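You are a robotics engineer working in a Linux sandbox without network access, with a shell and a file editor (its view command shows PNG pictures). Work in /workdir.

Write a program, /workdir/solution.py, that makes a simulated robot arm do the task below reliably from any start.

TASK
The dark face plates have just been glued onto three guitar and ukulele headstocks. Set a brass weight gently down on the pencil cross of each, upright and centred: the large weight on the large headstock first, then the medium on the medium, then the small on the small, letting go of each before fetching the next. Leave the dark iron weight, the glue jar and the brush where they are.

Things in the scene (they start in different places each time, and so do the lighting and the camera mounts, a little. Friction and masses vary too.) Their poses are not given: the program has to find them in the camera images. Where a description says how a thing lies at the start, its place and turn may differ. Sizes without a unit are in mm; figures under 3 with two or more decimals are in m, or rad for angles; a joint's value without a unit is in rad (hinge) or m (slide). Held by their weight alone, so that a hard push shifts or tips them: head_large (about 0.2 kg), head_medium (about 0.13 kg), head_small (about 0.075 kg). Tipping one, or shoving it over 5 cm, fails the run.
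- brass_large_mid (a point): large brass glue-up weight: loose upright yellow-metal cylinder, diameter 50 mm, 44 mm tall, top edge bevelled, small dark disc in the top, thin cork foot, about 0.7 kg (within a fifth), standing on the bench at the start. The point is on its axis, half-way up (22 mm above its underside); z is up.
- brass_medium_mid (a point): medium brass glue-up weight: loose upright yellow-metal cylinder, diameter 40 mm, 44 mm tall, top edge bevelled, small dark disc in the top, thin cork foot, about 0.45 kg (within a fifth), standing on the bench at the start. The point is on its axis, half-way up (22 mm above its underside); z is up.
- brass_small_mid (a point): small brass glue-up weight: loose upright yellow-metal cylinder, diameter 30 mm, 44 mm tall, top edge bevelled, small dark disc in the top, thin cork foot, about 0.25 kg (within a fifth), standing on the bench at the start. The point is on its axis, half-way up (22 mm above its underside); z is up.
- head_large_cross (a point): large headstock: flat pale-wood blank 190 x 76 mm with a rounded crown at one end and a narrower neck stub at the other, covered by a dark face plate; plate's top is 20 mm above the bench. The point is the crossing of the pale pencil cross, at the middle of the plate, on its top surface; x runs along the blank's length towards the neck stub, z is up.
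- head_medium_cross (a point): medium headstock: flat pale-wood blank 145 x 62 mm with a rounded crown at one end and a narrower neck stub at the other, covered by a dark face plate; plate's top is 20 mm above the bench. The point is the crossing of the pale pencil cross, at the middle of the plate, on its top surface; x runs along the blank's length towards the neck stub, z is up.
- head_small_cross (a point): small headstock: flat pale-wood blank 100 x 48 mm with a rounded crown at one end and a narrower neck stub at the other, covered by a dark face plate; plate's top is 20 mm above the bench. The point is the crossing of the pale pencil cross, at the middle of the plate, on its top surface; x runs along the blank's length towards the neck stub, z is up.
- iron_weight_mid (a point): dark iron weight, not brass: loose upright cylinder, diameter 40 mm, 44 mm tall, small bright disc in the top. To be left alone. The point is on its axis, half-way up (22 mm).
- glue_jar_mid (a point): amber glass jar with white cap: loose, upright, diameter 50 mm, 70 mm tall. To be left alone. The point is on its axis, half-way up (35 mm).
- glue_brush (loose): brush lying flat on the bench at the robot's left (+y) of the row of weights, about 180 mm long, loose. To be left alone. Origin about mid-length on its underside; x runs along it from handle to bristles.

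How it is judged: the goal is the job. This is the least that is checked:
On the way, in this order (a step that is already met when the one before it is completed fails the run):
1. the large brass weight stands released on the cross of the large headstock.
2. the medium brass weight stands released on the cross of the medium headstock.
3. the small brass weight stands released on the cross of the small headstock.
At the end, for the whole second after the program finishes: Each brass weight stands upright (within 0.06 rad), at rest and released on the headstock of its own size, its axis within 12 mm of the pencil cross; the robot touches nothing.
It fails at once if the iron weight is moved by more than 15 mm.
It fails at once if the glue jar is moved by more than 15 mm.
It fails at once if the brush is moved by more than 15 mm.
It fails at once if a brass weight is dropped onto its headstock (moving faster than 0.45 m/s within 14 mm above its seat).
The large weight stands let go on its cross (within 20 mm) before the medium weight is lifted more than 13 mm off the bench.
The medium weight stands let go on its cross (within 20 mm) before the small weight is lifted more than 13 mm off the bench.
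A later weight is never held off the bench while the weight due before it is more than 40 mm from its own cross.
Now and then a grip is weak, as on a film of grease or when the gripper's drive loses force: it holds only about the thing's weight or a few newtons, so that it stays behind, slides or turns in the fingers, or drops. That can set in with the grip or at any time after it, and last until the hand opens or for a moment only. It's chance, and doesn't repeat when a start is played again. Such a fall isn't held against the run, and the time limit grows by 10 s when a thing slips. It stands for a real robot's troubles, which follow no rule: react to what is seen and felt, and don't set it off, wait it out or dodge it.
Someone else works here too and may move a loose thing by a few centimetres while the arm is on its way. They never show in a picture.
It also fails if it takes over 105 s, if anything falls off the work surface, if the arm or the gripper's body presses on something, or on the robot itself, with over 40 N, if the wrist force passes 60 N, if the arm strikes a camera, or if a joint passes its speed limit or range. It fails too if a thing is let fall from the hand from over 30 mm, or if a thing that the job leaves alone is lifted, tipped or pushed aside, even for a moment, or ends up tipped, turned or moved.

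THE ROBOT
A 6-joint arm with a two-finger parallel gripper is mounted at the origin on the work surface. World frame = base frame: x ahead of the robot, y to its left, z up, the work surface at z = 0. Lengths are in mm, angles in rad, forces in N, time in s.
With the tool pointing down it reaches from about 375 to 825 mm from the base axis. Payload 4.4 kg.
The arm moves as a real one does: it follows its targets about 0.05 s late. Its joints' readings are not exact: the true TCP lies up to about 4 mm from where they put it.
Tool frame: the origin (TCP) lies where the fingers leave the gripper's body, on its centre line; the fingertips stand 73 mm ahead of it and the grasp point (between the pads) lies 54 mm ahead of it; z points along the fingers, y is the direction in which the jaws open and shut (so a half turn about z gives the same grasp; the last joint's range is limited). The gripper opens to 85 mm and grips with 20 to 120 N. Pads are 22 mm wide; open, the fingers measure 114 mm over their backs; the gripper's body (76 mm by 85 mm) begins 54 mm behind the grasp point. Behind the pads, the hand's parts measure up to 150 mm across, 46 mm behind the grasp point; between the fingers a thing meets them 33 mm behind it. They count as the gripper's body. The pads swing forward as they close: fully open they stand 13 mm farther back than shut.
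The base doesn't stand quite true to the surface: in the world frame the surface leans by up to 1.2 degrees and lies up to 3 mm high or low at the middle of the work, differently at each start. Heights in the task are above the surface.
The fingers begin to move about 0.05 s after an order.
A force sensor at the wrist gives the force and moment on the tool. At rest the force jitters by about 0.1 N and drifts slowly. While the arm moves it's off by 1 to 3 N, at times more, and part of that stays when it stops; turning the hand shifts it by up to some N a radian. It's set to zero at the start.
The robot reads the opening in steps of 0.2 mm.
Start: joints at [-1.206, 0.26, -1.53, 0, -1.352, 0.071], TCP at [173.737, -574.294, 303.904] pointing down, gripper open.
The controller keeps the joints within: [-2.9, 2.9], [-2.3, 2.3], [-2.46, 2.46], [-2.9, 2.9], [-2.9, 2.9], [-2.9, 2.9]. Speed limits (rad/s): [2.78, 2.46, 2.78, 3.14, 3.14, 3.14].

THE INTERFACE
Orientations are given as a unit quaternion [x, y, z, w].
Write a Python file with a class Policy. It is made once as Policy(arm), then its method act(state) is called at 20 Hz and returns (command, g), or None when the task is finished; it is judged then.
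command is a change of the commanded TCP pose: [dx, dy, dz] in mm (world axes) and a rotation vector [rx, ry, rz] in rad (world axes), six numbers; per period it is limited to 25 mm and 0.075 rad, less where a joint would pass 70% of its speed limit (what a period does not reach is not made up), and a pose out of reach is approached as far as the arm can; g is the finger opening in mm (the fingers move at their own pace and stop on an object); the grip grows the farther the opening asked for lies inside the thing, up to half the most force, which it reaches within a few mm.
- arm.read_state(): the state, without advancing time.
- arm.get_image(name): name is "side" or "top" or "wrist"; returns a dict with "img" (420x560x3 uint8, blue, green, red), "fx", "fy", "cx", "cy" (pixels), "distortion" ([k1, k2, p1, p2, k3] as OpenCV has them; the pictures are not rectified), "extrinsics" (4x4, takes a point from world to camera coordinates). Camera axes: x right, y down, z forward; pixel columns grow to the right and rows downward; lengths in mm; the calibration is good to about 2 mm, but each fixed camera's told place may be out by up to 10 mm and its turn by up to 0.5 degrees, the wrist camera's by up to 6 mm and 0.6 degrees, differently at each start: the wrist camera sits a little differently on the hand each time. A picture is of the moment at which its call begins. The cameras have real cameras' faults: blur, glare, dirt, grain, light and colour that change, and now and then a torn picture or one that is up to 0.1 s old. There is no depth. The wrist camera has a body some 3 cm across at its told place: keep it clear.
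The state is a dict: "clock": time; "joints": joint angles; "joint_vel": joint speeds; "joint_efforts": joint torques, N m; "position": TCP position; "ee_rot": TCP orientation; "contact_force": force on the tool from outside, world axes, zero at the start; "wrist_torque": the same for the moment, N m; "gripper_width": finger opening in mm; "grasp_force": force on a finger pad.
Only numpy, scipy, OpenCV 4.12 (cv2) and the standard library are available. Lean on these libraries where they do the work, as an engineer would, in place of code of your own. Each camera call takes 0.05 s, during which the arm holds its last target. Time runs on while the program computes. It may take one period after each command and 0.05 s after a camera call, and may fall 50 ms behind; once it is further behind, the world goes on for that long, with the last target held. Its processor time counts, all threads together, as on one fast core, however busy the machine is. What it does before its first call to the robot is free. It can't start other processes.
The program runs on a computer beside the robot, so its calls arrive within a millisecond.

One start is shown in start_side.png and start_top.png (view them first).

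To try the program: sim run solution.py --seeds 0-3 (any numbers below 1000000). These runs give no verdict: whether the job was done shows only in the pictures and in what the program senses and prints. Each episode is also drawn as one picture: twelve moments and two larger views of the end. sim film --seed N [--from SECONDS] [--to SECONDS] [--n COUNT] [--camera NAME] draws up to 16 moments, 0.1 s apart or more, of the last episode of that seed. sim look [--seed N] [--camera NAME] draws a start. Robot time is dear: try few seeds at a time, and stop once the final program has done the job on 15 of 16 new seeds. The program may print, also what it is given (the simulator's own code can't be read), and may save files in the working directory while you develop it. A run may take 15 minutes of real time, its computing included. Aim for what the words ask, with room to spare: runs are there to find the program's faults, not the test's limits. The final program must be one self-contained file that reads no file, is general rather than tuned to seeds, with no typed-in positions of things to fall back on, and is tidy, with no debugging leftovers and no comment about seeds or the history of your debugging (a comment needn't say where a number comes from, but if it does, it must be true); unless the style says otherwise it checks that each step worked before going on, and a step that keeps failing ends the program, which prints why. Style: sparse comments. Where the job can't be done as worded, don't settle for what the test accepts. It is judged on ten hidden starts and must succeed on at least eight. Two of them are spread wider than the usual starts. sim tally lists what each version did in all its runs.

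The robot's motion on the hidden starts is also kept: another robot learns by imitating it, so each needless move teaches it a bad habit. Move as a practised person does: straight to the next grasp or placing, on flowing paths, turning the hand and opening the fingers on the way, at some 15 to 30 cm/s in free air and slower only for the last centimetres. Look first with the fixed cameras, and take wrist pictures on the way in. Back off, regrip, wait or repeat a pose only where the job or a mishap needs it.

View /workdir/start_side.png

View /workdir/start_top.png

```bash
cd /workdir; ls -la; sim --help; sim run --help; sim look --help; sim film --help; nproc; python3 -c "import cv2,scipy,numpy;print(cv2.__version__,scipy.__version__,numpy.__version__)"
```

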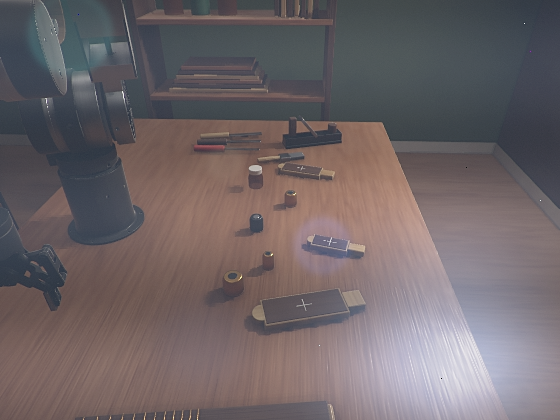

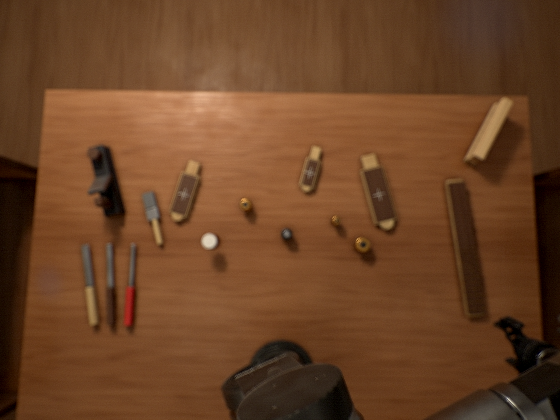

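```text
total 596
drwxr-xr-x  3 agent agent   4096 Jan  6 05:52 .
drwxr-xr-x 23 root  root    4096 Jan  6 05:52 ..
drwxr-xr-x  2 agent agent   4096 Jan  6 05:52 pics
-rw-r--r--  1 agent agent 278929 Jan  1  1970 start_side.png
-rw-r--r--  1 agent agent 314573 Jan  1  1970 start_top.png
usage: sim [-h] {run,look,film,tally} ...

positional arguments:
  {run,look,film,tally}

options:
  -h, --help            show this help message and exit
usage: sim run [-h] [--seeds SEEDS] [--film] program

positional arguments:
  program

options:
  -h, --help     show this help message and exit
  --seeds SEEDS
  --film
usage: sim look [-h] [--seed SEED] [--camera CAMERA]

options:
  -h, --help       show this help message and exit
  --seed SEED
  --camera CAMERA
usage: sim film [-h] [--seed SEED] [--from START] [--to STOP] [--n N]
                [--camera CAMERA]

options:
  -h, --help       show this help message and exit
  --seed SEED
  --from START
  --to STOP
  --n N
  --camera CAMERA
4
4.12.0 1.16.1 2.3.5
```

```bash
cd /workdir; mkdir -p data; cat > probe.py <<'E'
import numpy as np, pickle, time, os, glob
np.set_printoptions(precision=3,suppress=True)
class Policy:
    def __init__(s,arm): s.arm=arm
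    def act(s,st):
        d={'st':st}
        for n in ('top','side','wrist'):
            d[n]=[s.arm.get_image(n) for _ in range(3)]
        k=len(glob.glob('data/start_*.pkl'))
        pickle.dump(d,open(f'data/start_{k}.pkl','wb'))
        if k==0:
            print(st)
            for n in ('top','side','wrist'): print(n,{a:b for a,b in d[n][0].items() if a!='img'})
        return None
E
sim run probe.py --seeds 0-0; ls data pics; sim tally
```

```text
seed 0: ran (1.75 s)
  peaks (forces smoothed over 0.04 s; joint_speed as a share of its limit): {'wrist_N': 0.04, 'joint_speed': 0.0}
  printed:
    {'clock': 0.0, 'joints': array([-1.206,  0.26 , -1.53 ,  0.   , -1.352,  0.071]), 'joint_vel': array([ 0.001, -0.   , -0.002, -0.   , -0.   ,  0.   ]), 'joint_efforts': array([ -0.343, -71.462,  46.802,  -1.363,   0.014,   0.02 ]), 'position': array([ 173.67 , -574.067,  303.34 ]), 'ee_rot': array([ 0.803, -0.596, -0.   , -0.   ]), 'contact_force': array([0., 0., 0.]), 'wrist_torque': array([-0.   , -0.001,  0.001]), 'grasp_force': 0.0, 'gripper_width': 85.37599999999999}
    top {'fx': 361.2816666666667, 'fy': 361.2816666666667, 'cx': 279.5, 'cy': 209.5, 'distortion': array([-0.,  0.,  0.,  0.,  0.]), 'extrinsics': array([[  -0.01 ,   -1.   ,   -0.009,   -2.178],
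           [  -0.996,    0.011,   -0.084,  521.721],
           [   0.084,    0.008,   -0.996, 1154.059],
           [   0.   ,    0.   ,    0.   ,    1.   ]])}
    side {'fx': 400.6741666666667, 'fy': 400.6741666666667, 'cx': 279.5, 'cy': 209.5, 'distortion': array([0., 0., 0., 0., 0.]), 'extrinsics': array([[   0.999,    0.049,    0.005, -516.279],
           [   0.03 ,   -0.524,   -0.851,   28.483],
           [  -0.039,    0.85 ,   -0.525, 1192.427],
           [   0.   ,    0.   ,    0.   ,    1.   ]])}
    wrist {'fx': 378.34999999999997, 'fy': 378.175, 'cx': 280.375, 'cy': 209.85, 'distortion': array([-0.028,  0.018,  0.   ,  0.   ,  0.   ]), 'extrinsics': array([[ -0.957,  -0.289,   0.   ,  24.521],
           [ -0.278,   0.923,   0.267, 542.784],
           [ -0.077,   0.256,  -0.964, 537.572],
           [  0.   ,   0.   ,   0.   ,   1.   ]])}
1 run
data:
start_0.pkl

pics:
version 1, probe.py: 1 runs, on seeds 0; peak wrist force 0 N, highest fall 0 mm, largest shift of a thing to be left alone 0 mm
The program as it stands hasn't run.
```

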